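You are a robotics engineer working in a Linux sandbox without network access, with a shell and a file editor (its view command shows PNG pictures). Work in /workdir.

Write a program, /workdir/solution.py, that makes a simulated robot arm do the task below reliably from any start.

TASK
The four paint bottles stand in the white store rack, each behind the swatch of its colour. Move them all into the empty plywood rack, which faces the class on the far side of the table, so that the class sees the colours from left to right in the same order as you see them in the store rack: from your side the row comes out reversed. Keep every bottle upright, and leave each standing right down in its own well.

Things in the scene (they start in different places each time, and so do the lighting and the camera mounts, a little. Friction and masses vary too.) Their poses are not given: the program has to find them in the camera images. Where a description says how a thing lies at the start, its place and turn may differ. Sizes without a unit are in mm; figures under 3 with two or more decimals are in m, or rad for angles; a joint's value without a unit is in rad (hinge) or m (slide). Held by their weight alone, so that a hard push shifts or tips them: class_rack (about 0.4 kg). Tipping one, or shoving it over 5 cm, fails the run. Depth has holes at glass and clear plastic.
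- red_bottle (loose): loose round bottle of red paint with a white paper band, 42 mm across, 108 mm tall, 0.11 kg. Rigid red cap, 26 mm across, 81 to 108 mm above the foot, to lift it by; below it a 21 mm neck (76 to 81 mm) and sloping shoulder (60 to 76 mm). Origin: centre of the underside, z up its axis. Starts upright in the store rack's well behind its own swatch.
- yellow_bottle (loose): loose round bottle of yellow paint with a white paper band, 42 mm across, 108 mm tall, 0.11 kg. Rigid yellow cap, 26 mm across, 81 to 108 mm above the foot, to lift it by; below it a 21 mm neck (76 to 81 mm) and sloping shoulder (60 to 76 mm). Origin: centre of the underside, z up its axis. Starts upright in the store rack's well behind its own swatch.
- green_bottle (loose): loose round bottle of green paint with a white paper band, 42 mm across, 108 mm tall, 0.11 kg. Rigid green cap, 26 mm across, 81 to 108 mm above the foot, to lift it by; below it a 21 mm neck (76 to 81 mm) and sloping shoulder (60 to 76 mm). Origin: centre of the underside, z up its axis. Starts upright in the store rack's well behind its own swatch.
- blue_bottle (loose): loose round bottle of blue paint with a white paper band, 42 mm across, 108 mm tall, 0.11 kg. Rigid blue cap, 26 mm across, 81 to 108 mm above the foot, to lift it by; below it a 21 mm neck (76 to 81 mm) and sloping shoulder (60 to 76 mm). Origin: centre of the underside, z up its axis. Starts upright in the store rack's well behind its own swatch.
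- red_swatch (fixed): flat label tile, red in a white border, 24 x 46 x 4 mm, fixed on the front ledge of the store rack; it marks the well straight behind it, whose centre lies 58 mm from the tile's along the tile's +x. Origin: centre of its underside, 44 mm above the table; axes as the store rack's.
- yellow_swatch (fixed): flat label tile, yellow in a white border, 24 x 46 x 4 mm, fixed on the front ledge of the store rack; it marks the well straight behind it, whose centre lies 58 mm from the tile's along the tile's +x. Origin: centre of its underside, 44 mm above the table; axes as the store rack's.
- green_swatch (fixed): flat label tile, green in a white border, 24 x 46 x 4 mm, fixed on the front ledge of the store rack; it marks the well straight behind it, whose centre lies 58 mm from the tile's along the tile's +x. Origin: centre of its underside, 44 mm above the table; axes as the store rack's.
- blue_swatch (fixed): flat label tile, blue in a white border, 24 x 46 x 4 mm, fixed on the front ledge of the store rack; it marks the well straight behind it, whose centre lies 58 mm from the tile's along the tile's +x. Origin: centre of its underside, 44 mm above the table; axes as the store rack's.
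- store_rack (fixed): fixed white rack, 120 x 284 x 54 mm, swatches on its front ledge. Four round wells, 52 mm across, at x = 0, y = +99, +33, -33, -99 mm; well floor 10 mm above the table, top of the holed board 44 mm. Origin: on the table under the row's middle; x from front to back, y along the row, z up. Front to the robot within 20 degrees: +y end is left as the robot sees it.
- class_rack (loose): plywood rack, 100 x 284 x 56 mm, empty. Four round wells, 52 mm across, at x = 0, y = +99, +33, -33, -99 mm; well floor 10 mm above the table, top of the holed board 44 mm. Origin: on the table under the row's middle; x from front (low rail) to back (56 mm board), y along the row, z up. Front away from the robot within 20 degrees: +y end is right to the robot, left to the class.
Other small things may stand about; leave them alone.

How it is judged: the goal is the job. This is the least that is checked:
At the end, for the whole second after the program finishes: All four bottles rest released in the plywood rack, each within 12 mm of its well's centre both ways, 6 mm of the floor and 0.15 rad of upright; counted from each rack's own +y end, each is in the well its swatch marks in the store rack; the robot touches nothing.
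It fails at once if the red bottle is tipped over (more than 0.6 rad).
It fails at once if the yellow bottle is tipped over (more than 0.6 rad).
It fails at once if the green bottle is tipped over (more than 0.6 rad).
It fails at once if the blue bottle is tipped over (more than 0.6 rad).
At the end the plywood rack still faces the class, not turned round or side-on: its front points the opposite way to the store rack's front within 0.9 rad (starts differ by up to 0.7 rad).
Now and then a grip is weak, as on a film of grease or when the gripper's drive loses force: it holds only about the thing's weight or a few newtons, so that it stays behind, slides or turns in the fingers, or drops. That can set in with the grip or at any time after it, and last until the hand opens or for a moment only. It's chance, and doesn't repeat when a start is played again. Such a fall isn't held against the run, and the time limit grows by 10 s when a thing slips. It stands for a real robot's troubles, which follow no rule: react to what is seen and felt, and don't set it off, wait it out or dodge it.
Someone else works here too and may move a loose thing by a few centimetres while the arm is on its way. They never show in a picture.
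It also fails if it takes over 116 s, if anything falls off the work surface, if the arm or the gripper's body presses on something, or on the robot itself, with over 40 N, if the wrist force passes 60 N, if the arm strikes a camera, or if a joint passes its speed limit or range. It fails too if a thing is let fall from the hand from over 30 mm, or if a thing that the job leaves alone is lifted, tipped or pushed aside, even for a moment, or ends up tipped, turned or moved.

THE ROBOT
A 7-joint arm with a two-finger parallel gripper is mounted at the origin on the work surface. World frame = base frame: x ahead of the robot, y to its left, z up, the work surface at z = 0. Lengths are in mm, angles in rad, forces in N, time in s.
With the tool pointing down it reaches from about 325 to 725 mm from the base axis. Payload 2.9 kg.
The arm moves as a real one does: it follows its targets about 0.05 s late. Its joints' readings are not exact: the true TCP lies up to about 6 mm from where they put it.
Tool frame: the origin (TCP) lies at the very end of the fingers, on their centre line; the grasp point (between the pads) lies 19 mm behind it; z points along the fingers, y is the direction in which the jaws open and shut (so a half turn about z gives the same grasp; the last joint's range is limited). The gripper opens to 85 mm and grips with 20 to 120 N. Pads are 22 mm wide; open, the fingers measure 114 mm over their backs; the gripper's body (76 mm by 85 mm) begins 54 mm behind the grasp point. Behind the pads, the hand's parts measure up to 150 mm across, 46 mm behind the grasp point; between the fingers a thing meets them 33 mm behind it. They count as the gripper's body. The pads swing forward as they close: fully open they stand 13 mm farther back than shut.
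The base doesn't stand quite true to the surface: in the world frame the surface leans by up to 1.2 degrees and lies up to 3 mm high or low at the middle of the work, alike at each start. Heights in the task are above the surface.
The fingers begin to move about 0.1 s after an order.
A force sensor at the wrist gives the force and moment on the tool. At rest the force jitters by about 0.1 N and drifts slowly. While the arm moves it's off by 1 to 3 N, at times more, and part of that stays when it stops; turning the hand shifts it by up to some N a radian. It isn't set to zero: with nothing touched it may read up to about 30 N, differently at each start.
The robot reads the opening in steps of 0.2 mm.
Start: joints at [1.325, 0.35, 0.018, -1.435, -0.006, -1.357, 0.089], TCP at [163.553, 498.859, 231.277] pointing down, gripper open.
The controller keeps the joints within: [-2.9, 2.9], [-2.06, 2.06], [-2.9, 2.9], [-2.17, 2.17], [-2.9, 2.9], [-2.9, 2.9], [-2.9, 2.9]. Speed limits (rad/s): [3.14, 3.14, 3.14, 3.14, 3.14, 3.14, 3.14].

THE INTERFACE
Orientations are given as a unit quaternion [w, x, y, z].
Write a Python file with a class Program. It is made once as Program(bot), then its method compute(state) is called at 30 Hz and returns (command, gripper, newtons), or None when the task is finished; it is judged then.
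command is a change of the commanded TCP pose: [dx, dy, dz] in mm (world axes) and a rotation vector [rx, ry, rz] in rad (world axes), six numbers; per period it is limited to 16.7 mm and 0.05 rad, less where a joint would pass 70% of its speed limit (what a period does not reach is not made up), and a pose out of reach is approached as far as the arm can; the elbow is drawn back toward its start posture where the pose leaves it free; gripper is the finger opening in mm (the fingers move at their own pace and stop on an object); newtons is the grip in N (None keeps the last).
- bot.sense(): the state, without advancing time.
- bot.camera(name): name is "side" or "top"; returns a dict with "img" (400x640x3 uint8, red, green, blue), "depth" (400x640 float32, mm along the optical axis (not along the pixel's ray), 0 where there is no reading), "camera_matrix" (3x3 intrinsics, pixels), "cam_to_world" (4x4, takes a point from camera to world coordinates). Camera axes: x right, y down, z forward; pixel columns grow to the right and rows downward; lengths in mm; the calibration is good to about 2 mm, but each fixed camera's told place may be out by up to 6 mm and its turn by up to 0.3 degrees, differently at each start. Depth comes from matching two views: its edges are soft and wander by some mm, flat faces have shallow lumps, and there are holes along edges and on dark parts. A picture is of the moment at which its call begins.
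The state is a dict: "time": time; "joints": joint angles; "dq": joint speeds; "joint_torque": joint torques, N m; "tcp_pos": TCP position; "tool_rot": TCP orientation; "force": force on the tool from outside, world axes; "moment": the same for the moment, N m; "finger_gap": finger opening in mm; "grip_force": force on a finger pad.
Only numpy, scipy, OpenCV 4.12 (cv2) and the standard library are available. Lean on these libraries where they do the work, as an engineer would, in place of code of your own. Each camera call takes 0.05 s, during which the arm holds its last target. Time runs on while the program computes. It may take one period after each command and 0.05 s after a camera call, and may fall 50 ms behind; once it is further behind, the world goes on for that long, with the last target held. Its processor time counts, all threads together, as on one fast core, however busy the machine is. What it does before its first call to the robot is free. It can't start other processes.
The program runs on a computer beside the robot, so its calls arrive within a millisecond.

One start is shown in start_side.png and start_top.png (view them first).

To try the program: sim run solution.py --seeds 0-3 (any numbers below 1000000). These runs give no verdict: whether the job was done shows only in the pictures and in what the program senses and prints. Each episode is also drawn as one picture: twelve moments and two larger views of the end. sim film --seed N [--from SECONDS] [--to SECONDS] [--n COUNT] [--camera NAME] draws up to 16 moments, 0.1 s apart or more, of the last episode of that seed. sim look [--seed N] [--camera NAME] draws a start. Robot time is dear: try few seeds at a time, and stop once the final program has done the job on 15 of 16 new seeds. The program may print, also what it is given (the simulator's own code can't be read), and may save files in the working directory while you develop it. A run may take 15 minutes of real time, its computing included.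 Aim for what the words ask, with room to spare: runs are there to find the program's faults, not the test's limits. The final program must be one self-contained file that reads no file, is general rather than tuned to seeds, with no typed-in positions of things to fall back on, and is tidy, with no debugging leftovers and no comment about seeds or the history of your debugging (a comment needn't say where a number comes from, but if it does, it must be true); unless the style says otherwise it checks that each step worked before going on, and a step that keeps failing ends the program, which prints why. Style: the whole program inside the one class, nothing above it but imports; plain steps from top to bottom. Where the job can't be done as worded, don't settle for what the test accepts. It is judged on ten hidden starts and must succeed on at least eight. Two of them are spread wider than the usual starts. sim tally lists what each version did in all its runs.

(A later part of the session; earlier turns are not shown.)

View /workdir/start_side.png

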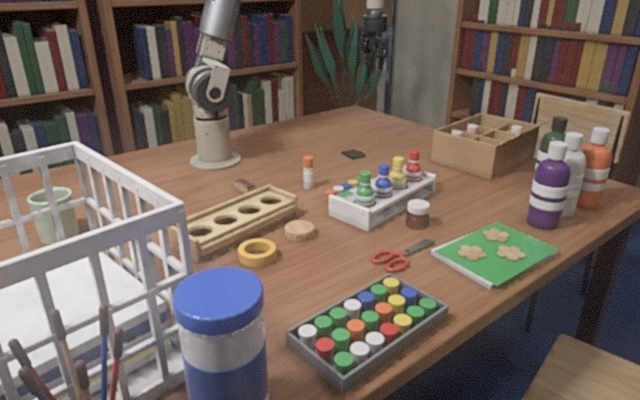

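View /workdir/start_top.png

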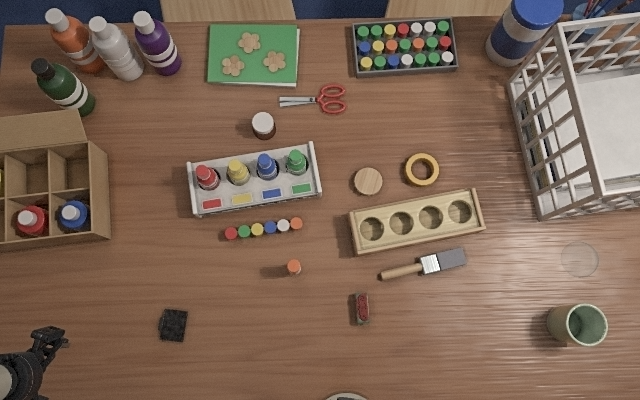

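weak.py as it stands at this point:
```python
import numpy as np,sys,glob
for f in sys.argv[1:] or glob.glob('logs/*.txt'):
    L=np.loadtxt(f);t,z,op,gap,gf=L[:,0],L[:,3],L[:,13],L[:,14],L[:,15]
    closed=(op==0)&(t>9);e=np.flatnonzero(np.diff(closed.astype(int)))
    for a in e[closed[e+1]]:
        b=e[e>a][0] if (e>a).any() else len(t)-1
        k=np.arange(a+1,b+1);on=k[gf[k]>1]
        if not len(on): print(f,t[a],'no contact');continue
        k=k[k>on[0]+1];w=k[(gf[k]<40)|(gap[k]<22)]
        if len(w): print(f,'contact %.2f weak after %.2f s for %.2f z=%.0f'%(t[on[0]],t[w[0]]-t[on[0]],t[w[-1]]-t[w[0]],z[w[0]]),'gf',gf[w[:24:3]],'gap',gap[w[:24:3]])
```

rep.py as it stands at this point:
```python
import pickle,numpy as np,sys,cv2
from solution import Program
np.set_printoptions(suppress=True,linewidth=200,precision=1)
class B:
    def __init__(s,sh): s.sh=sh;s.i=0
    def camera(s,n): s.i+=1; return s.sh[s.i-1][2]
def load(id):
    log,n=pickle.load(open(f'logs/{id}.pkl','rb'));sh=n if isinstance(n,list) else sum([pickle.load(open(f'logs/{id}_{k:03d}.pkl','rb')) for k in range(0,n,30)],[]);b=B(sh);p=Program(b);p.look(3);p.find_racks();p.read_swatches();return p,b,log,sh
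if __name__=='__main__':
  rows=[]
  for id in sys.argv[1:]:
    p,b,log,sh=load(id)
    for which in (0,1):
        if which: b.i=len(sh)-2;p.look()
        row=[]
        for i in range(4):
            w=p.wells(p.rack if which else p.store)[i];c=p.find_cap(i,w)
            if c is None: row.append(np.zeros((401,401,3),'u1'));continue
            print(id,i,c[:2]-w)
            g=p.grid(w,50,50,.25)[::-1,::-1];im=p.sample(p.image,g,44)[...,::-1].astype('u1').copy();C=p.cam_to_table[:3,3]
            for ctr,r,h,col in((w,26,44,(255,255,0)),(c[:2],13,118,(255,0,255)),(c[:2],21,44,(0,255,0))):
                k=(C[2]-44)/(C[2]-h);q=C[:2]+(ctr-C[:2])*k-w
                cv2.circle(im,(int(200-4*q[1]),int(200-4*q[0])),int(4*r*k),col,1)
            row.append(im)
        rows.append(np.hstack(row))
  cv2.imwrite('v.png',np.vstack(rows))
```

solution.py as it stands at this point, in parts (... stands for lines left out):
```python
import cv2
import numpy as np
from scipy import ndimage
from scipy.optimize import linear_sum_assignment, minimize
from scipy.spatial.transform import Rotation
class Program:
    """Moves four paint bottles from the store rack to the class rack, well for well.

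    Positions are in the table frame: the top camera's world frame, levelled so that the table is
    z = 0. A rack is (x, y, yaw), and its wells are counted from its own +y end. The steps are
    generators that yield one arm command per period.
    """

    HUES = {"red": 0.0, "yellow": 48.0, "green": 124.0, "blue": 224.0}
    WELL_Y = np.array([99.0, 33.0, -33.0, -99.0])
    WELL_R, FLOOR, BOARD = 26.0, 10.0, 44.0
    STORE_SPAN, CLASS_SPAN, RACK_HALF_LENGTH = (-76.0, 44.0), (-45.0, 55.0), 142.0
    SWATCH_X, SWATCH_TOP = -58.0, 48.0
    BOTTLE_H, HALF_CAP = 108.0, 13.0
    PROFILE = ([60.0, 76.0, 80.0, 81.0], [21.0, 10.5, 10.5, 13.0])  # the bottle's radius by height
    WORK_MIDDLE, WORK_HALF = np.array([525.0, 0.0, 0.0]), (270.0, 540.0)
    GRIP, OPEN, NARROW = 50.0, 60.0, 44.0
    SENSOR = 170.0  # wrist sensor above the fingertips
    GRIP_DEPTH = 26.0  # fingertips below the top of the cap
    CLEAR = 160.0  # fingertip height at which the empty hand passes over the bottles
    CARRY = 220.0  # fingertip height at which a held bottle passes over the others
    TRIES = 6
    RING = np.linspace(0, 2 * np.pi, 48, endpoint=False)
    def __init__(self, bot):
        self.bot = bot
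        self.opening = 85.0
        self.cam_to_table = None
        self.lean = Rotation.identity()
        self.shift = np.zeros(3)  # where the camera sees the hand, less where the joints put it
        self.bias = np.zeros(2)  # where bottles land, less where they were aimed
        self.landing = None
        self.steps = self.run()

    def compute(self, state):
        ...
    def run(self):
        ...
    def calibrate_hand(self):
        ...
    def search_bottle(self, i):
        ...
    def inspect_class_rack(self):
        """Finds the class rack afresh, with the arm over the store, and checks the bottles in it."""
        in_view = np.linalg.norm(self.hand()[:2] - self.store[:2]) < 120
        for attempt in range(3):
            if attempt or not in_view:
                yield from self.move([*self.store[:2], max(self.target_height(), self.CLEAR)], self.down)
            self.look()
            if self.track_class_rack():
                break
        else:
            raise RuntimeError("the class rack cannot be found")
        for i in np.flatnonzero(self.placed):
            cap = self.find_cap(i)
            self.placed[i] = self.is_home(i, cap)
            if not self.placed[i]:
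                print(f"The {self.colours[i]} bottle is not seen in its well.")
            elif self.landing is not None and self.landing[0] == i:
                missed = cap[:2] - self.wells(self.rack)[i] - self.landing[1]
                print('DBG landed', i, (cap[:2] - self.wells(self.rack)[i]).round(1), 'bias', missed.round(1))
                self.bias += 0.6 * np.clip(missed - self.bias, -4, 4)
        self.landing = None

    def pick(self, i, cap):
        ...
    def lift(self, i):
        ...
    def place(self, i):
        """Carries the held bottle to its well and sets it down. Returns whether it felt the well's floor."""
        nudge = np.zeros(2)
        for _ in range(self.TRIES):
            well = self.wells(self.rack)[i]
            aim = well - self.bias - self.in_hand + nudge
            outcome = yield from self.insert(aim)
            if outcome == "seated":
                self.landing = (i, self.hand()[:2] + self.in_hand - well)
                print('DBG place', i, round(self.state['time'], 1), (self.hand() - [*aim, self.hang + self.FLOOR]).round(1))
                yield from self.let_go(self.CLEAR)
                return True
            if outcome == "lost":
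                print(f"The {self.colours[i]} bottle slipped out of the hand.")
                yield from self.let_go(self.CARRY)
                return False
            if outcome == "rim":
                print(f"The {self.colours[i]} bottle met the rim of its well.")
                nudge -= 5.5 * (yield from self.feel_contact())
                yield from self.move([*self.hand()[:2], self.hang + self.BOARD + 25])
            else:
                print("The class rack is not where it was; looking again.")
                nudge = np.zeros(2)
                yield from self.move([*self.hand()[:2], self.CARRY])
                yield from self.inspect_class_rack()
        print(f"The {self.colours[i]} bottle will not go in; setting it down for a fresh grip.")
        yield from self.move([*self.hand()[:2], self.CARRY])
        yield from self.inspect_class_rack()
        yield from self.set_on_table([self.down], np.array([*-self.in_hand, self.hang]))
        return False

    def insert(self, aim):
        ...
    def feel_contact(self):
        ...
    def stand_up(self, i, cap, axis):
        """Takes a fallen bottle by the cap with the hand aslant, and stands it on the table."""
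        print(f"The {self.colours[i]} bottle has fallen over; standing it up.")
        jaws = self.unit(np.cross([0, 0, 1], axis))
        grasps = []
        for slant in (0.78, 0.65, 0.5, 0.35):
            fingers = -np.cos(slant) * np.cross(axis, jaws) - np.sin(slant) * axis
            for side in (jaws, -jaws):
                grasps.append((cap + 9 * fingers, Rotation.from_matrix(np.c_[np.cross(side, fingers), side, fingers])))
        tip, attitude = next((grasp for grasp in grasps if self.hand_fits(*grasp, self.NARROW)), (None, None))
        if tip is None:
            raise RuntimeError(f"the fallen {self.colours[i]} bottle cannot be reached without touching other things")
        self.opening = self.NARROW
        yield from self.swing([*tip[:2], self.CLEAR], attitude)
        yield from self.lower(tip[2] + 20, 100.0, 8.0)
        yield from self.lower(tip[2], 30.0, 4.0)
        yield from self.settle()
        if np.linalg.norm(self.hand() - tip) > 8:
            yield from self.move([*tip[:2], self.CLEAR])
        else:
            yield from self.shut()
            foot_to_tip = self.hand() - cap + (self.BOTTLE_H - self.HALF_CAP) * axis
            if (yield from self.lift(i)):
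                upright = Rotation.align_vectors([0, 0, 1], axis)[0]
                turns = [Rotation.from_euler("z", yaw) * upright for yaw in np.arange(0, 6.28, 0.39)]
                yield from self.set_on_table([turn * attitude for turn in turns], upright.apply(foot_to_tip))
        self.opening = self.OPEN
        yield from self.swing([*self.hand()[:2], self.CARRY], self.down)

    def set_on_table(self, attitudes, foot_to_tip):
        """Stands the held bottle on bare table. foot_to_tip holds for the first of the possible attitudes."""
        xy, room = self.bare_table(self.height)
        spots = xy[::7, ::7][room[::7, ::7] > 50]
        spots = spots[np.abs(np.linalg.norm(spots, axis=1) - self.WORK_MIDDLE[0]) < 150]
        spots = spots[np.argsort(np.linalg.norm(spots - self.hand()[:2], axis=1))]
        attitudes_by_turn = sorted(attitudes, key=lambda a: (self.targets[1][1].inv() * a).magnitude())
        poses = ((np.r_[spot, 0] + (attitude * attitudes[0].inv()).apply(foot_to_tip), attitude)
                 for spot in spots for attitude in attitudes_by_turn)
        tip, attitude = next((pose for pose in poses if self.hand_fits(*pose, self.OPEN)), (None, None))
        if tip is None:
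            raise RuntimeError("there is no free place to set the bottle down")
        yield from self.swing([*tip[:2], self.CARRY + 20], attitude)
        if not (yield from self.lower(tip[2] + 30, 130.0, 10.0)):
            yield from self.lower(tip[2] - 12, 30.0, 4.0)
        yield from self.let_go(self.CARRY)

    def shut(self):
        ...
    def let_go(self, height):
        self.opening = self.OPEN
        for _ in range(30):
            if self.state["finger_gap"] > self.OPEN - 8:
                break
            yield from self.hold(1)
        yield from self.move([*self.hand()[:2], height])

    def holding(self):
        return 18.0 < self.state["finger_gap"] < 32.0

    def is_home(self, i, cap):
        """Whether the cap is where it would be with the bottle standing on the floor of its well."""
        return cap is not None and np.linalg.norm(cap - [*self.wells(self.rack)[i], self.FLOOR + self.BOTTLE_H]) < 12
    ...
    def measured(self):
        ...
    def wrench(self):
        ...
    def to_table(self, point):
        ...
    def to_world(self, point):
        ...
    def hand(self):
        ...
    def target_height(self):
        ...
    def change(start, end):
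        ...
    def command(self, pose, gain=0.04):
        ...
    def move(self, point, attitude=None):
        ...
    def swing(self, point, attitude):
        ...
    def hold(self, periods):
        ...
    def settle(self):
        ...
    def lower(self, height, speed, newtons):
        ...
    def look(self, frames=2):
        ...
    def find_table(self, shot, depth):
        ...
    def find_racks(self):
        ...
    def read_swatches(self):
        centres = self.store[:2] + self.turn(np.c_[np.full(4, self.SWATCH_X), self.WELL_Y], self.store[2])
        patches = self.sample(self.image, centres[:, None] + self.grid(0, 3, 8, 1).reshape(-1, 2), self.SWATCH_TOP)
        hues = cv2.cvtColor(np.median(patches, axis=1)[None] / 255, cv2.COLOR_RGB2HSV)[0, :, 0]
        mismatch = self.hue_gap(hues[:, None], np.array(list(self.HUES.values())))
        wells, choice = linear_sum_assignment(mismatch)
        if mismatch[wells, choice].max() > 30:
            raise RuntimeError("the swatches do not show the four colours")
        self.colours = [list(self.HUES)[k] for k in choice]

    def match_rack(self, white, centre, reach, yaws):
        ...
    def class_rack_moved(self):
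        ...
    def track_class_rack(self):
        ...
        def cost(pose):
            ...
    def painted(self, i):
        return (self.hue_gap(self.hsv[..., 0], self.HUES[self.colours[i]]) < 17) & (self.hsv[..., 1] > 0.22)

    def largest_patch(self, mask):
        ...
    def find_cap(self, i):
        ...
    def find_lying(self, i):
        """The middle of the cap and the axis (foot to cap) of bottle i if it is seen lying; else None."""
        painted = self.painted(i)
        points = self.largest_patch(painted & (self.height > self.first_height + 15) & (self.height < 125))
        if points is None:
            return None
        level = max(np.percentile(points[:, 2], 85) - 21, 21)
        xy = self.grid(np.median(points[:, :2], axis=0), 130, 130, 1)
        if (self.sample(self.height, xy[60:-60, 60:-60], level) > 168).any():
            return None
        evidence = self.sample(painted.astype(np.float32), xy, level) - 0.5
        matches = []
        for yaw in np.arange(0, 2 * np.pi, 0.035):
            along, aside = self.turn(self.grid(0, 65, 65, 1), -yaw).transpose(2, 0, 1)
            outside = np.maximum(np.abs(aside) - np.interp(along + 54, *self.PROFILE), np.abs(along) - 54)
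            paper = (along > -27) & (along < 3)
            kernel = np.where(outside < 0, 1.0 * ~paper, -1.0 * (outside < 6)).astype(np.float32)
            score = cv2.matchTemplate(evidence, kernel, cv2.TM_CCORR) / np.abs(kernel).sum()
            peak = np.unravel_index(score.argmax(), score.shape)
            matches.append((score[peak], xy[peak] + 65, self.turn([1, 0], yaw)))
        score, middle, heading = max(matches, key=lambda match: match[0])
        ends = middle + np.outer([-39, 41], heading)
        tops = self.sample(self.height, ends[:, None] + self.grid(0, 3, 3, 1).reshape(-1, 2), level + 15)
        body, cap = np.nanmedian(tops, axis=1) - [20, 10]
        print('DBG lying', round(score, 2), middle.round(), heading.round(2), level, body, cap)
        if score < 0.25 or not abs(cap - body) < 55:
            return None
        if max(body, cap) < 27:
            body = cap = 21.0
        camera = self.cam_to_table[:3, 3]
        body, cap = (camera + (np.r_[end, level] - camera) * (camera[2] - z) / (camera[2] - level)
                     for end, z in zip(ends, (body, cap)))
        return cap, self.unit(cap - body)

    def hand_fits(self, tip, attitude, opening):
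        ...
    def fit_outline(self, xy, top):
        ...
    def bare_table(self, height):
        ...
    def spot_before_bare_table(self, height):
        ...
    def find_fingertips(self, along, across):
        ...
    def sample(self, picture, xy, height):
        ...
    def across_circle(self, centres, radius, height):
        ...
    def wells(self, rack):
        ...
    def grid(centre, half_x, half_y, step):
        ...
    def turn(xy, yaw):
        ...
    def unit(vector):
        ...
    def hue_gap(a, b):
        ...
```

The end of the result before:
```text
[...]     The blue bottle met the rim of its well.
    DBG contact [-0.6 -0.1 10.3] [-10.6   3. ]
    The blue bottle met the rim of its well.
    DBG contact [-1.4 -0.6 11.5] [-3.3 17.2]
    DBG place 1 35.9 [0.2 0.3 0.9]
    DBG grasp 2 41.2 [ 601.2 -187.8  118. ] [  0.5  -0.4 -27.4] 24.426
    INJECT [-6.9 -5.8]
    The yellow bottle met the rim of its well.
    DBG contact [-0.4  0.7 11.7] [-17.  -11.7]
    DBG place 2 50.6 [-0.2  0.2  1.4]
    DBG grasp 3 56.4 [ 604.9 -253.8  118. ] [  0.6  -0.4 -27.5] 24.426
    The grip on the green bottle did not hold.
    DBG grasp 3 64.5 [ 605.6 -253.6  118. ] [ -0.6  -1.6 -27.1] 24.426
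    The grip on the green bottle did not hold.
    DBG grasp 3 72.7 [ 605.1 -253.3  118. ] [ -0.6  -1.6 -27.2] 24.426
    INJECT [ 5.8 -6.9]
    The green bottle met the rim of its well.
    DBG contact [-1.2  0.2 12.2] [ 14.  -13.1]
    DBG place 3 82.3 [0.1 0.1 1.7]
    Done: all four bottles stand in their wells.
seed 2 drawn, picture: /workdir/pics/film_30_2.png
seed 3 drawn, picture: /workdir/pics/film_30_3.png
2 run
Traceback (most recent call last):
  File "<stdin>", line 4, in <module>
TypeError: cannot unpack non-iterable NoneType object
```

```bash
cd /workdir; python3 weak.py logs/245058.txt; awk '$1>63.9&&$1<65.2' logs/245058.txt | cut -d' ' -f1-16; python3 - <<'E'
import rep,numpy as np,cv2
o=[]
for id,i,c in ((257759,3,(638,52)),(252585,0,(515,190))):
    p,b,log,sh=rep.load(id);b.i=len(sh)-2;p.look();xy=p.grid(c,100,100,.5)[::-1,::-1];p.find_lying(i)
    o.append(np.hstack([p.sample(p.image,xy,21)[...,::-1],np.dstack([p.sample(p.painted(i).astype('f4'),xy,21)*255]*3)]))
cv2.imwrite('v.png',np.vstack(o))
E
```

View /workdir/v.png

```text
logs/245058.txt contact 56.23 weak after 0.24 s for 0.23 z=90 gf [18.98  5.58  5.29] gap [25.31 25.66 25.66]
logs/245058.txt contact 64.37 weak after 0.23 s for 0.30 z=91 gf [39.64  6.18  5.77  5.81] gap [24.6  25.66 25.66 25.66]
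63.93 604.96 -253.73 90.39 -0.66 -0.16 -1.61 2.14 0.15 -0.28 0.03 -0.03 -0.03 60.00 60.00 0.00
63.97 605.07 -253.81 90.50 -0.54 -0.24 -1.50 1.81 0.14 0.22 0.03 -0.01 -0.02 60.00 60.00 0.00
64.00 605.20 -254.00 90.72 -0.41 -0.42 -1.28 2.27 -0.24 0.69 0.01 -0.03 -0.01 0.00 60.00 0.00
64.03 605.08 -254.02 90.52 -0.53 -0.44 -1.48 2.17 -0.34 0.07 0.01 -0.02 -0.03 0.00 60.00 0.00
64.07 605.04 -254.03 90.45 -0.57 -0.46 -1.55 2.27 -0.32 -0.29 0.01 -0.01 -0.00 0.00 60.00 0.00
64.10 605.09 -254.19 90.66 -0.52 -0.62 -1.33 2.50 -0.69 0.27 0.01 -0.02 -0.02 0.00 60.00 0.00
64.13 605.03 -254.29 90.62 -0.58 -0.72 -1.37 2.79 -0.35 0.64 0.01 -0.03 -0.01 0.00 56.46 0.00
64.17 604.92 -254.32 90.44 -0.69 -0.75 -1.55 2.60 -0.19 -0.35 0.01 -0.02 -0.03 0.00 51.68 0.00
64.20 604.94 -254.42 90.56 -0.67 -0.85 -1.43 2.75 -0.17 -0.01 0.02 -0.02 -0.00 0.00 46.90 0.00
64.23 604.93 -254.62 90.67 -0.68 -1.05 -1.32 2.70 -0.15 -0.10 0.02 -0.02 -0.03 0.00 41.77 0.00
64.27 604.81 -254.78 90.55 -0.80 -1.20 -1.44 2.43 -0.04 -0.26 0.01 -0.02 -0.02 0.00 36.82 0.00
64.30 604.77 -254.89 90.56 -0.85 -1.32 -1.43 2.39 -0.02 -0.54 0.02 -0.01 -0.03 0.00 31.68 0.00
64.33 604.78 -255.03 90.68 -0.83 -1.45 -1.31 2.53 -0.10 0.44 0.01 -0.02 -0.02 0.00 26.73 0.03
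64.37 604.97 -255.25 90.94 -0.64 -1.67 -1.04 2.77 -0.84 -0.10 -0.04 -0.06 -0.01 0.00 24.43 49.03
64.40 605.05 -255.35 90.88 -0.56 -1.77 -1.10 3.25 -0.23 6.53 0.06 0.00 -0.01 0.00 24.43 49.74
64.43 605.00 -255.33 90.91 -0.61 -1.75 -1.07 2.46 -0.51 3.73 0.05 0.02 -0.00 0.00 24.43 49.27
64.47 605.04 -255.21 90.90 -0.58 -1.64 -1.08 2.60 -0.07 3.45 -0.03 -0.01 -0.01 0.00 24.43 49.49
64.50 605.07 -255.20 90.89 -0.55 -1.62 -1.18 2.47 -0.30 4.65 -0.03 0.06 0.00 0.00 24.43 49.48
64.53 605.08 -255.15 90.90 -0.53 -1.57 -1.74 2.26 -0.36 4.01 -0.06 0.05 -0.02 0.00 24.43 49.47
64.57 605.09 -255.07 90.87 -0.51 -1.50 -3.17 2.41 -0.68 4.00 -0.09 0.06 -0.02 0.00 24.43 49.52
64.60 605.11 -254.91 90.81 -0.46 -1.33 -5.72 1.97 -0.68 1.71 -0.11 0.07 -0.00 0.00 24.60 39.64
64.63 604.99 -254.52 90.54 -0.59 -0.95 -5.99 2.78 -0.76 1.29 -0.05 -0.02 -0.01 0.00 25.49 11.77
64.67 604.87 -254.02 90.48 -0.70 -0.45 -6.07 2.40 -0.03 -0.55 -0.02 -0.03 -0.00 0.00 25.66 7.55
64.70 604.48 -253.54 90.70 -1.10 0.03 -5.85 1.83 0.25 -1.19 -0.01 -0.04 0.00 0.00 25.66 6.18
64.73 604.11 -253.21 90.92 -1.47 0.37 -5.63 1.76 0.20 -0.32 0.00 -0.02 -0.01 0.00 25.66 5.92
64.77 603.90 -253.05 91.19 -1.68 0.54 -4.70 1.96 -0.06 -0.69 -0.02 -0.03 -0.02 0.00 25.66 5.84
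64.80 603.82 -252.95 91.58 -1.77 0.66 -2.98 1.70 -0.18 -0.65 0.01 -0.02 -0.01 0.00 25.66 5.77
64.83 603.95 -252.90 91.91 -1.65 0.74 -0.65 2.10 -0.20 -0.04 0.00 0.00 -0.04 0.00 25.66 5.71
64.87 603.97 -252.89 91.92 -1.63 0.76 0.72 2.05 -0.21 0.86 -0.00 -0.02 -0.02 0.00 25.66 5.77
64.90 604.09 -252.99 91.83 -1.51 0.67 0.93 2.23 -0.16 0.33 0.01 0.03 -0.02 0.00 25.66 5.81
64.93 604.09 -253.00 91.84 -1.51 0.66 0.93 2.05 0.13 -0.02 0.02 0.02 -0.01 60.00 25.66 5.79
64.97 604.46 -253.13 91.84 -1.14 0.52 0.93 1.80 0.23 0.07 0.05 0.08 -0.01 60.00 25.66 5.88
65.00 604.83 -253.34 91.85 -0.77 0.32 0.95 1.93 0.32 -0.03 0.04 0.03 -0.03 60.00 25.66 5.88
65.03 604.98 -253.49 91.85 -0.62 0.17 0.95 1.98 0.08 0.39 0.04 0.06 -0.02 60.00 25.66 5.92
65.07 605.20 -253.64 91.83 -0.40 0.02 0.94 1.97 -0.17 0.05 0.01 -0.03 -0.02 60.00 29.20 0.00
65.10 605.33 -253.74 91.86 -0.28 -0.08 0.97 1.73 -0.10 0.25 0.02 -0.03 -0.02 60.00 33.98 0.00
65.13 605.45 -253.76 91.85 -0.16 -0.10 0.96 1.97 -0.02 0.34 0.02 -0.02 -0.03 60.00 38.94 0.00
65.17 605.57 -253.68 91.81 -0.03 -0.02 0.92 1.96 -0.17 0.38 0.03 -0.00 -0.02 60.00 43.90 0.00
DBG rack 0.82 0.82 [1 1 1 1] [-2.2 -0.1 -0. ]
DBG lying 0.13 [638.  52.] [0.5 0.8] 21 21.094058990478516 15.678167343139648
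DBG rack 0.81 0.81 [1 1 1 1] [-1.  -1.4  0. ]
DBG lying 0.37 [528. 195.] [-0.1  1. ] 21 21.490009307861328 20.937244415283203
[ WARN:0@3.982] global loadsave.cpp:1063 imwrite_ Unsupported depth image for selected encoder is fallbacked to CV_8U.
```

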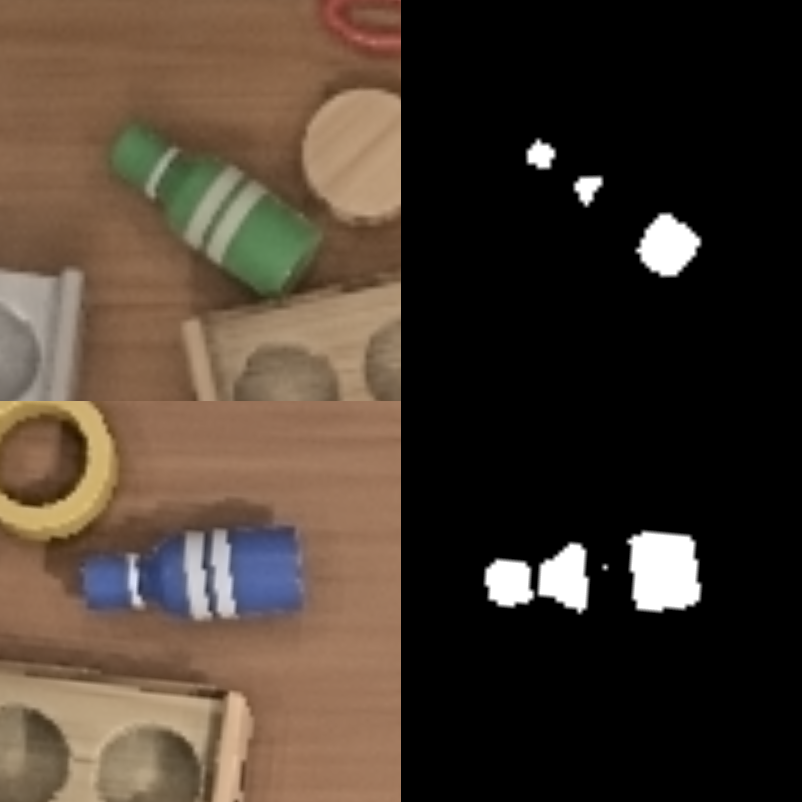

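```bash
cd /workdir; python3 - <<'E'
s=open('solution.py').read()
def rep(a,b):
    global s
    assert s.count(a)==1,a
    s=s.replace(a,b)
rep('HUES = {"red": 0.0, "yellow": 48.0, "green": 124.0, "blue": 224.0}','HUES = {"red": (358, 14), "yellow": (50, 17), "green": (122, 50), "blue": (228, 40)}  # degrees: middle, spread')
rep('np.array(list(self.HUES.values())))','np.array(list(self.HUES.values()))[:, 0])')
rep('''        return (self.hue_gap(self.hsv[..., 0], self.HUES[self.colours[i]]) < 17) & (self.hsv[..., 1] > 0.22)''','''        hue, spread = self.HUES[self.colours[i]]
        return (self.hue_gap(self.hsv[..., 0], hue) < spread) & (self.hsv[..., 1] > 0.22)''')
rep('(along > -27) & (along < 3)','(along > -23) & (along < 5)')
rep('''        self.opening = self.NARROW
''','''        self.opening = self.NARROW
        print('DBG standup', round(self.state['time'], 1), tip.round(), attitude.as_matrix().round(2).T.tolist())
''')
rep('''        yield from self.swing([*tip[:2], self.CARRY + 20], attitude)
''','''        print('DBG setdown', round(self.state['time'], 1), tip.round(), attitude.as_matrix().round(2).T.tolist())
        yield from self.swing([*tip[:2], self.CARRY + 20], attitude)
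''')
open('solution.py','w').write(s)
E
sed -i 's/self.n_carry==1+self.id%2 and st\[.time.\]>self.t0+0.5+0.1\*(self.id\/\/2%9)/self.n_carry==1+self.id%2*0 and st["time"]>self.t0+0.5+0.1*(self.id\/\/2%9)/' inj_drop.py; python3 mk.py solution.py inj_drop.py; sim run dev.py --seeds 6-9 | grep -v -e 'DBG rack' -e tips -e hover
```

```text
seed 6: ran (52.74 s, 0.59 s of it while the program computed)
  peaks (forces smoothed over 0.04 s; joint_speed as a share of its limit): {'wrist_N': 12.68, 'joint_speed': 0.59}
  printed:
    ID 257759
    DBG shift [[1.4, 3.5, 0.5], [3.3, 0.0, 1.0]] [2.6 1.8 0. ]
    DBG grasp 3 11.2 [557.2 155.  118. ] [ -0.3  -0.2 -27. ] 24.426
    DBG place 3 15.8 [ 0.4 -0.6 -0.5]
    DBG landed 3 [ 0.7 -1.8] bias [ 0.4 -1.2]
    DBG grasp 2 20.4 [562.2 221.6 118. ] [ -0.4   0.  -27.1] 24.426
    DBG place 2 25.4 [ 0.5 -0.5 -1.1]
    DBG landed 2 [ 2.6 -1.9] bias [ 2.3 -2.1]
    DBG grasp 1 30.5 [569.8 290.2 118. ] [ -0.6  -0.1 -27.3] 24.426
    DBG place 1 35.8 [ 0.1 -0.4 -1.5]
    DBG landed 1 [ 1.4 -1.6] bias [ 2.7 -2.8]
    DBG grasp 0 41.7 [577.2 355.9 118. ] [ -0.6  -0.3 -27.4] 24.603
    DBG place 0 48.2 [ 0.4 -0.6 -2.2]
    DBG landed 0 [ 2.6 -3.4] bias [ 4.5 -5.1]
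    Done: all four bottles stand in their wells.
seed 7: ran (68.19 s, 0.44 s of it while the program computed)
  peaks (forces smoothed over 0.04 s; joint_speed as a share of its limit): {'wrist_N': 13.47, 'joint_speed': 0.71}
  printed:
    ID 217466
    DBG shift [[1.0, 2.5, 0.2], [2.4, -1.5, 0.7]] [1.8 0.5 0. ]
    DBG grasp 0 12.4 [ 555.9 -146.3  118. ] [  0.4  -0.4 -27.1] 24.426
    DBG place 0 17.9 [0.3 0.4 0.5]
    DBG landed 0 [-1.3  1.7] bias [-1.6  1.3]
    DBG grasp 1 23.1 [ 565.9 -212.   118. ] [  0.   -0.3 -27.5] 24.426
    The grip on the yellow bottle did not hold.
    DBG grasp 1 31.4 [ 569.1 -212.7  118. ] [ -0.1  -0.5 -27.3] 24.426
    DBG place 1 37.4 [-0.1  0.4  0.6]
    DBG landed 1 [-3.5 -1.3] bias [-4.4 -0.9]
    DBG grasp 2 43.2 [ 571.8 -279.5  118. ] [  0.6  -0.5 -27.9] 24.426
    DBG place 2 49.8 [0.2 0.6 0.7]
    DBG landed 2 [-0.9  1. ] bias [-4.1  0.2]
    DBG grasp 3 56.1 [ 581.3 -343.2  118. ] [  0.6  -0.4 -28. ] 24.426
    DBG place 3 63.2 [0.1 0.4 0.9]
    DBG landed 3 [-0.9  1.2] bias [-4.7  0.8]
    Done: all four bottles stand in their wells.
seed 8: ran (60.32 s, 0.27 s of it while the program computed)
  peaks (forces smoothed over 0.04 s; joint_speed as a share of its limit): {'wrist_N': 13.1, 'joint_speed': 0.62}
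  printed:
    ID 252585
    DBG shift [[1.5, 1.0, 0.4], [2.9, -2.5, 0.8]] [ 2.3 -0.8  0. ]
    DBG grasp 0 10.6 [ 616.8 -112.5  118. ] [  0.1  -0.2 -27.8] 24.426
    DBG place 0 16.5 [0.1 0.2 0.3]
    DBG landed 0 [0.1 0.4] bias [-0.   0.2]
    DBG grasp 1 22.0 [ 616.  -178.7  118. ] [ -0.   -0.2 -28.1] 24.426
    DBG place 1 28.3 [0.1 0.2 0.1]
    DBG landed 1 [-0.2  0.3] bias [-0.4  0.2]
    DBG grasp 2 34.2 [ 614.2 -243.4  118. ] [  0.   -0.1 -28.1] 24.426
    DBG place 2 41.1 [0.3 0.5 0. ]
    DBG landed 2 [-0.2  1.3] bias [-0.7  1. ]
    DBG grasp 3 47.7 [ 613. -312.  118.] [  0.4  -0.2 -28.1] 24.426
    DBG place 3 55.0 [ 0.   0.6 -0.1]
    DBG landed 3 [-1.7 -1.6] bias [-2.3 -1.5]
    Done: all four bottles stand in their wells.
seed 9: ran (55.08 s, 0.27 s of it while the program computed)
  peaks (forces smoothed over 0.04 s; joint_speed as a share of its limit): {'wrist_N': 9.38, 'joint_speed': 0.61}
  printed:
    ID 230970
    DBG shift [[8.6, 5.5, 2.6], [10.4, 2.0, 3.5]] [10.6  3.5  0. ]
    DBG grasp 0 12.5 [564.4 -86.3 118. ] [  0.4  -0.1 -26.6] 24.426
    DBG place 0 16.9 [ 0.3  0.3 -0.2]
    DBG landed 0 [0.5 1.5] bias [0.3 1.3]
    DBG grasp 1 21.9 [ 573.1 -150.3  118. ] [ -0.3  -1.6 -27.1] 24.426
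    DBG place 1 27.4 [ 0.2  0.1 -0.1]
    DBG landed 1 [-0.4  1.3] bias [-0.5  2. ]
    DBG grasp 2 32.6 [ 587.3 -215.7  118. ] [  0.4  -0.3 -27.3] 24.426
    DBG place 2 38.5 [0.1 0.2 0.1]
    DBG landed 2 [-1.2  0.6] bias [-1.5  1.9]
    DBG grasp 3 44.2 [ 599.1 -281.6  118. ] [  0.4  -0.3 -27.5] 24.426
    DBG place 3 50.7 [0.1 0.3 0.2]
    DBG landed 3 [0.5 1.9] bias [-0.6  3.4]
    Done: all four bottles stand in their wells.
seed 6 drawn, picture: /workdir/pics/film_34_6.png
seed 7 drawn, picture: /workdir/pics/film_34_7.png
seed 8 drawn, picture: /workdir/pics/film_34_8.png
seed 9 drawn, picture: /workdir/pics/film_34_9.png
4 run
```

```bash
cd /workdir; cat inj_drop.py; tail -12 dev.py; python3 - <<'E'
s=open('solution.py').read()
def rep(a,b):
    global s
    assert s.count(a)==1,a
    s=s.replace(a,b)
rep("        self.bias = np.zeros(2)  # where bottles land, less where they were aimed\n        self.landing = None\n",
"        self.releases = {}  # by bottle: the length of the carry, and where in the well it was let go\n        self.misses = []  # the length of a carry, and how far from there the bottle was then seen\n")
rep('''            elif self.landing is not None and self.landing[0] == i:
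                missed = cap[:2] - self.wells(self.rack)[i] - self.landing[1]
                print('DBG landed', i, (cap[:2] - self.wells(self.rack)[i]).round(1), 'bias', missed.round(1))
                self.bias += 0.6 * np.clip(missed - self.bias, -4, 4)
        self.landing = None
''','''            elif i in self.releases:
                carry, release = self.releases[i]
                self.misses.append((carry, *(cap[:2] - self.wells(self.rack)[i] - release)))
                print('DBG landed', i, (cap[:2] - self.wells(self.rack)[i]).round(1), 'bias', np.round(self.misses[-1], 1))
        self.releases = {}
''')
rep('''        nudge = np.zeros(2)
        for _ in range(self.TRIES):''','''        carry = np.linalg.norm(self.wells(self.rack)[i] - self.hand()[:2])
        nudge = np.zeros(2)
        for _ in range(self.TRIES):''')
rep("aim = well - self.bias - self.in_hand + nudge","aim = well - self.expected_miss(carry) - self.in_hand + nudge")
rep("                self.landing = (i, self.hand()[:2] + self.in_hand - well)\n","                if not nudge.any():\n                    self.releases[i] = carry, self.hand()[:2] + self.in_hand - well\n")
rep('''    def holding(self):''','''    def expected_miss(self, carry):
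        """Camera and arm disagree more the longer the carry: a ridge fit to the misses seen so far."""
        seen = np.reshape(self.misses, (-1, 3))
        design = np.c_[np.ones(len(seen)), seen[:, 0] / 250]
        return np.array([1, carry / 250]) @ np.linalg.solve(design.T @ design + np.eye(2), design.T @ seen[:, 1:])

    def holding(self):''')
open('solution.py','w').write(s)
E
```

```text
    drop_t=None; n_carry=0; was=False
    def inject(self,r):
        st=self.state; car=self.opening==0 and 20<st['finger_gap']<28 and self.hand()[2]>200
        if car and not self.was: self.n_carry+=1; self.t0=st['time']
        self.was=car
        if self.drop_t is None and car and self.n_carry==1+self.id%2*0 and st["time"]>self.t0+0.5+0.1*(self.id//2%9):
            self.drop_t=st['time']; print('INJECT drop',round(st['time'],2),self.hand().round())
        if self.drop_t and st['time']<self.drop_t+0.25: return (r[0],31.,r[2])
        return r
        if r is None: self.dump()
        else: r=self.inject(r)
        return r
    drop_t=None; n_carry=0; was=False
    def inject(self,r):
        st=self.state; car=self.opening==0 and 20<st['finger_gap']<28 and self.hand()[2]>200
        if car and not self.was: self.n_carry+=1; self.t0=st['time']
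        self.was=car
        if self.drop_t is None and car and self.n_carry==1+self.id%2*0 and st["time"]>self.t0+0.5+0.1*(self.id//2%9):
            self.drop_t=st['time']; print('INJECT drop',round(st['time'],2),self.hand().round())
        if self.drop_t and st['time']<self.drop_t+0.25: return (r[0],31.,r[2])
        return r
```

```bash
cd /workdir; sed -i 's/self.n_carry==1+self.id%2\*0/self.n_carry==2+(self.id%4==2)/' inj_drop.py; python3 mk.py solution.py inj_drop.py; sim run dev.py --seeds 6-9 | grep -v -e 'DBG rack' -e tips -e hover
```

```text
seed 6: ran (81.23 s, 0.8 s of it while the program computed)
  peaks (forces smoothed over 0.04 s; joint_speed as a share of its limit): {'wrist_N': 12.84, 'joint_speed': 0.87}
  printed:
    ID 257759
    DBG shift [[1.4, 3.5, 0.5], [3.3, 0.0, 1.0]] [2.6 1.8 0. ]
    DBG grasp 3 11.1 [556.9 155.  118. ] [ -0.3  -0.2 -27. ] 24.426
    INJECT drop 13.03 [534.  12. 219.]
    The green bottle slipped out of the hand.
    DBG lying 0.4 [569.   8.] [0.93 0.38] 61.532425 61.628623962402344 64.26205444335938
    The green bottle has fallen over; standing it up.
    DBG standup 17.5 [603.  22.  56.] [[0.88, 0.36, -0.31], [0.38, -0.93, 0.0], [-0.29, -0.12, -0.95]]
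    DBG setdown 23.2 [670. 104.  92.] [[0.32, 0.13, 0.94], [0.38, -0.93, -0.0], [0.87, 0.36, -0.34]]
    DBG grasp 3 39.8 [660.5  98.3 106.9] [ -0.1  -1.5 -27.2] 24.426
    DBG place 3 44.4 [ 0.3  0.  -1. ]
    DBG landed 3 [ 0.  -0.9] bias [153.6  -0.2  -1. ]
    DBG grasp 2 49.1 [562.4 221.5 118. ] [ -0.4   0.1 -27. ] 24.426
    DBG place 2 54.1 [ 0.5 -0.5 -1.1]
    DBG landed 2 [ 2.9 -2.5] bias [278.    2.3  -2.6]
    DBG grasp 1 59.2 [569.8 290.3 118. ] [ -0.7  -0.2 -27.4] 24.426
    DBG place 1 64.4 [ 0.2 -0.4  4.1]
    DBG landed 1 [ 0.4 -0.4] bias [411.5   1.6  -2.1]
    DBG grasp 0 70.3 [577.6 355.4 118. ] [ -0.5  -0.2 -27.4] 24.603
    DBG place 0 76.7 [ 0.2 -0.4 -2. ]
    DBG landed 0 [ 2.7 -2.9] bias [540.4   4.4  -5.1]
    Done: all four bottles stand in their wells.
seed 7: ran (29.47 s, 0.56 s of it while the program computed)
  peaks (forces smoothed over 0.04 s; joint_speed as a share of its limit): {'wrist_N': 12.85, 'joint_speed': 0.71}
  printed:
    ID 217466
    DBG shift [[1.0, 2.5, 0.2], [2.4, -1.5, 0.7]] [1.8 0.5 0. ]
    DBG grasp 0 12.4 [ 555.6 -146.5  118. ] [  0.4  -0.4 -27.1] 24.426
    DBG place 0 17.9 [0.3 0.4 0.5]
    DBG landed 0 [-1.1  1.6] bias [292.5  -1.4   1.3]
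    DBG grasp 1 23.1 [ 566.2 -212.3  118. ] [ -0.1  -0.3 -27.5] 24.426
    INJECT drop 24.68 [550. -86. 223.]
    The yellow bottle slipped out of the hand.
    DBG lying 0.36 [438.  73.] [-1.   -0.08] 21 16.063350677490234 20.24734115600586
    The yellow bottle has fallen over; standing it up.
    Stopped: the fallen yellow bottle cannot be reached without touching other things
seed 8: ran (17.8 s, 0.62 s of it while the program computed)
  peaks (forces smoothed over 0.04 s; joint_speed as a share of its limit): {'wrist_N': 3.71, 'joint_speed': 0.62}
  printed:
    /workdir/dev.py:557: RuntimeWarning: All-NaN slice encountered
      body, cap = np.nanmedian(tops, axis=1) - [20, 10]
    ID 252585
    DBG shift [[1.0, 0.5, 0.2], [2.9, -2.5, 0.8]] [ 2.1 -1.   0. ]
    DBG grasp 0 10.7 [ 616.5 -112.5  118. ] [  0.1  -0.2 -27.8] 24.426
    INJECT drop 12.23 [538.  21. 223.]
    The blue bottle slipped out of the hand.
    DBG lying 0.31 [495. 190.] [-0.  1.] 21 19.017532348632812 nan
    DBG lying 0.4 [495. 191.] [-0.  1.] 21 19.212718963623047 19.61676025390625
    The blue bottle has fallen over; standing it up.
    Stopped: the fallen blue bottle cannot be reached without touching other things
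seed 9: ran (30.11 s, 0.31 s of it while the program computed)
  peaks (forces smoothed over 0.04 s; joint_speed as a share of its limit): {'wrist_N': 7.7, 'joint_speed': 0.6}
  printed:
    ID 230970
    DBG shift [[8.6, 5.5, 2.6], [10.4, 2.0, 3.5]] [10.6  3.5  0. ]
    DBG grasp 0 12.5 [564.3 -86.1 118. ] [  0.4  -0.1 -26.5] 24.426
    DBG place 0 16.9 [ 0.3  0.3 -0.2]
    DBG landed 0 [0.9 1.1] bias [153.5   0.6   0.8]
    DBG grasp 1 21.9 [ 573.4 -150.1  118. ] [ -0.2  -1.6 -27.1] 24.426
    INJECT drop 23.7 [588. 115. 223.]
    The green bottle slipped out of the hand.
    DBG lying 0.39 [625. 119.] [ 0.98 -0.19] 60.82193 62.24617004394531 73.34295654296875
    The green bottle has fallen over; standing it up.
    Stopped: the fallen green bottle cannot be reached without touching other things
seed 6 drawn, picture: /workdir/pics/film_38_6.png
seed 7 drawn, picture: /workdir/pics/film_38_7.png
seed 8 drawn, picture: /workdir/pics/film_38_8.png
seed 9 drawn, picture: /workdir/pics/film_38_9.png
4 run
```

```bash
cd /workdir; python3 - <<'E'
import rep,numpy as np,cv2
o=[]
for id,c in ((217466,(438,73)),(252585,(495,190)),(230970,(625,119))):
    p,b,log,sh=rep.load(id);b.i=len(sh)-2;p.look();xy=p.grid(c,200,200,.8)[::-1,::-1]
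    o.append(p.sample(p.image,xy,21)[...,::-1].astype('u1'))
cv2.imwrite('v.png',np.hstack(o))
E
sim film --seed 6 --from 17 --to 36 --n 16 --camera side; awk '$1>17&&$1<36' logs/257759.txt | awk 'NR%15==0' | cut -d' ' -f1-10,15-23
```

View /workdir/v.png

```text
DBG rack 0.83 0.97 [1 1 1 1] [ 0.5 -0.8 -0. ]
DBG rack 0.81 0.81 [1 1 1 1] [-1.  -1.4  0. ]
DBG rack 0.81 0.88 [1 1 1 1] [-0.2  1.8  0. ]
picture: /workdir/pics/part_1_6.png
17.49 567.27 260.20 220.32 0.27 2.21 0.29 -1.95 6.27 0.60 60.00 0.00 0.43 0.57 0.14 -1.14 -0.09 -1.44 -1.08
18.32 570.26 240.39 215.71 -0.98 10.02 2.59 -3.40 6.40 0.21 44.07 0.00 0.43 0.58 0.11 -1.13 -0.09 -1.46 -1.01
18.82 582.93 156.13 193.32 -2.70 19.85 3.97 -2.67 7.40 0.80 44.07 0.00 0.37 0.66 0.01 -1.08 -0.07 -1.54 -0.70
19.32 599.32 50.12 168.05 -0.22 4.79 2.03 -2.36 4.85 0.01 44.07 0.00 0.23 0.79 -0.06 -0.96 -0.05 -1.66 -0.37
19.82 603.41 20.27 159.65 0.30 -1.67 -0.33 -2.05 5.86 0.64 44.07 0.00 0.17 0.83 -0.05 -0.91 -0.05 -1.71 -0.25
20.32 603.71 20.46 139.89 0.56 -1.34 9.92 -2.94 6.56 0.62 44.07 0.00 0.16 0.83 -0.02 -0.95 -0.07 -1.66 -0.23
20.82 603.02 21.03 86.50 -0.11 -0.82 6.09 -2.77 5.32 1.93 44.07 0.00 0.15 0.87 -0.00 -1.02 -0.08 -1.56 -0.22
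21.32 603.39 21.46 70.43 0.27 -0.44 2.40 -2.03 6.05 0.92 44.07 0.00 0.15 0.88 0.01 -1.05 -0.10 -1.52 -0.21
21.82 602.90 21.71 55.12 -0.21 -0.24 -0.59 -1.93 6.30 0.40 44.07 0.00 0.14 0.89 0.03 -1.06 -0.11 -1.49 -0.20
22.32 602.94 21.77 54.09 -0.15 -0.21 -3.51 -2.59 6.45 4.40 24.25 51.03 0.13 0.89 0.04 -1.07 -0.12 -1.49 -0.20
22.82 602.33 21.64 160.94 -0.50 -0.47 -24.58 -1.41 6.60 -1.43 24.25 50.75 0.12 0.81 0.07 -0.94 -0.13 -1.71 -0.21
23.32 604.58 21.74 223.47 0.16 -1.81 3.04 -1.40 6.33 -0.20 24.25 50.72 0.12 0.78 0.10 -0.82 -0.15 -1.85 -0.21
23.82 624.18 46.02 230.88 -3.68 -6.30 3.27 -3.77 6.52 -0.11 24.25 50.70 0.12 0.49 0.04 -1.23 -0.01 -1.30 -0.21
24.32 636.77 62.94 231.84 0.17 -0.12 1.49 -2.26 5.60 -0.18 24.25 50.71 0.13 0.36 0.01 -1.47 0.08 -0.94 -0.24
24.82 646.57 77.01 233.63 -3.40 -2.72 -0.60 -2.94 5.42 0.42 24.25 50.71 0.10 0.26 0.03 -1.68 0.23 -0.58 -0.40
25.32 660.12 91.80 235.97 -8.19 -10.76 -3.53 -2.12 5.51 0.84 24.25 50.73 -0.36 0.19 0.43 -1.92 1.17 -0.23 -1.41
25.82 665.46 97.15 238.61 -4.21 -7.06 -1.31 -1.60 5.62 -0.20 24.25 50.74 -0.37 0.24 0.34 -1.97 1.89 -0.36 -2.19
26.32 667.99 102.50 239.55 -1.68 -1.69 -0.44 -2.79 5.82 -0.64 24.25 50.75 -0.23 0.28 0.15 -1.98 2.07 -0.47 -2.36
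26.82 670.09 106.74 217.82 0.37 2.67 9.12 -2.11 5.45 1.20 24.25 50.75 -0.13 0.35 0.02 -1.99 2.18 -0.57 -2.47
27.32 669.31 111.73 152.42 -0.41 7.65 8.65 -3.17 5.47 1.57 24.25 50.75 -0.04 0.52 -0.10 -2.02 2.35 -0.75 -2.66
27.82 669.40 104.05 120.26 -0.29 -0.13 1.33 -2.31 5.97 0.85 24.25 50.75 -0.01 0.60 -0.16 -2.02 2.41 -0.84 -2.72
28.32 668.54 103.51 104.33 -1.14 -0.67 0.40 -1.46 5.47 0.20 24.25 50.75 0.01 0.65 -0.18 -2.02 2.44 -0.88 -2.73
28.82 669.91 103.73 90.82 0.22 -0.44 1.90 -2.00 5.78 0.05 24.25 50.75 0.02 0.69 -0.19 -2.02 2.46 -0.91 -2.76
29.32 670.60 103.44 88.31 0.15 -0.49 -6.37 -2.08 6.07 -0.02 60.00 0.00 0.02 0.69 -0.19 -2.02 2.46 -0.92 -2.76
29.82 671.53 101.14 200.07 0.56 -2.46 -11.52 -2.17 5.23 1.29 60.00 0.00 0.03 0.42 -0.18 -1.98 2.25 -0.68 -2.50
30.32 670.57 102.58 218.78 -0.52 -0.81 -1.32 -2.56 4.40 1.31 60.00 0.00 0.04 0.37 -0.18 -1.93 2.07 -0.59 -2.33
30.82 670.77 105.38 225.00 -0.55 2.27 4.18 -2.10 5.88 -0.14 60.00 0.00 0.19 0.37 -0.24 -1.65 1.03 -0.58 -1.46
31.32 670.53 107.91 223.08 -0.85 4.87 1.96 -2.46 6.47 1.10 60.00 0.00 0.27 0.46 -0.27 -1.42 0.59 -0.84 -1.18
31.82 672.18 99.37 220.15 0.81 -3.72 -0.55 -3.43 5.24 0.86 60.00 0.00 0.21 0.51 -0.19 -1.30 0.43 -1.00 -1.19
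32.33 672.03 100.14 219.08 0.65 -2.95 -1.00 -2.50 4.80 1.89 60.00 0.00 0.21 0.69 -0.06 -0.94 0.11 -1.43 -1.35
32.92 671.38 104.79 219.28 1.86 4.76 -0.78 -2.26 6.70 0.26 60.00 0.00 0.23 0.75 -0.00 -0.84 -0.01 -1.55 -1.41
33.42 610.02 5.04 219.41 16.23 29.62 -0.92 -3.75 5.54 -0.39 60.00 0.00 0.12 0.56 -0.05 -1.16 0.01 -1.42 -1.58
34.02 554.49 -89.69 220.55 -1.64 -3.14 0.73 -2.37 5.65 0.80 60.00 0.00 -0.01 0.45 -0.09 -1.33 0.03 -1.36 -1.73
34.52 600.97 -4.22 194.23 -16.70 -26.44 9.91 -2.09 7.03 -1.47 60.00 0.00 0.09 0.54 -0.02 -1.25 0.00 -1.35 -1.56
35.02 660.75 102.10 160.02 0.27 3.75 -0.03 -2.40 5.75 0.92 60.00 0.00 0.20 0.72 0.06 -1.04 -0.05 -1.38 -1.39
35.52 620.31 169.02 157.51 15.57 -24.54 -2.09 -0.88 5.81 -0.40 60.00 0.00 0.31 0.66 0.06 -1.15 -0.05 -1.33 -1.26
```

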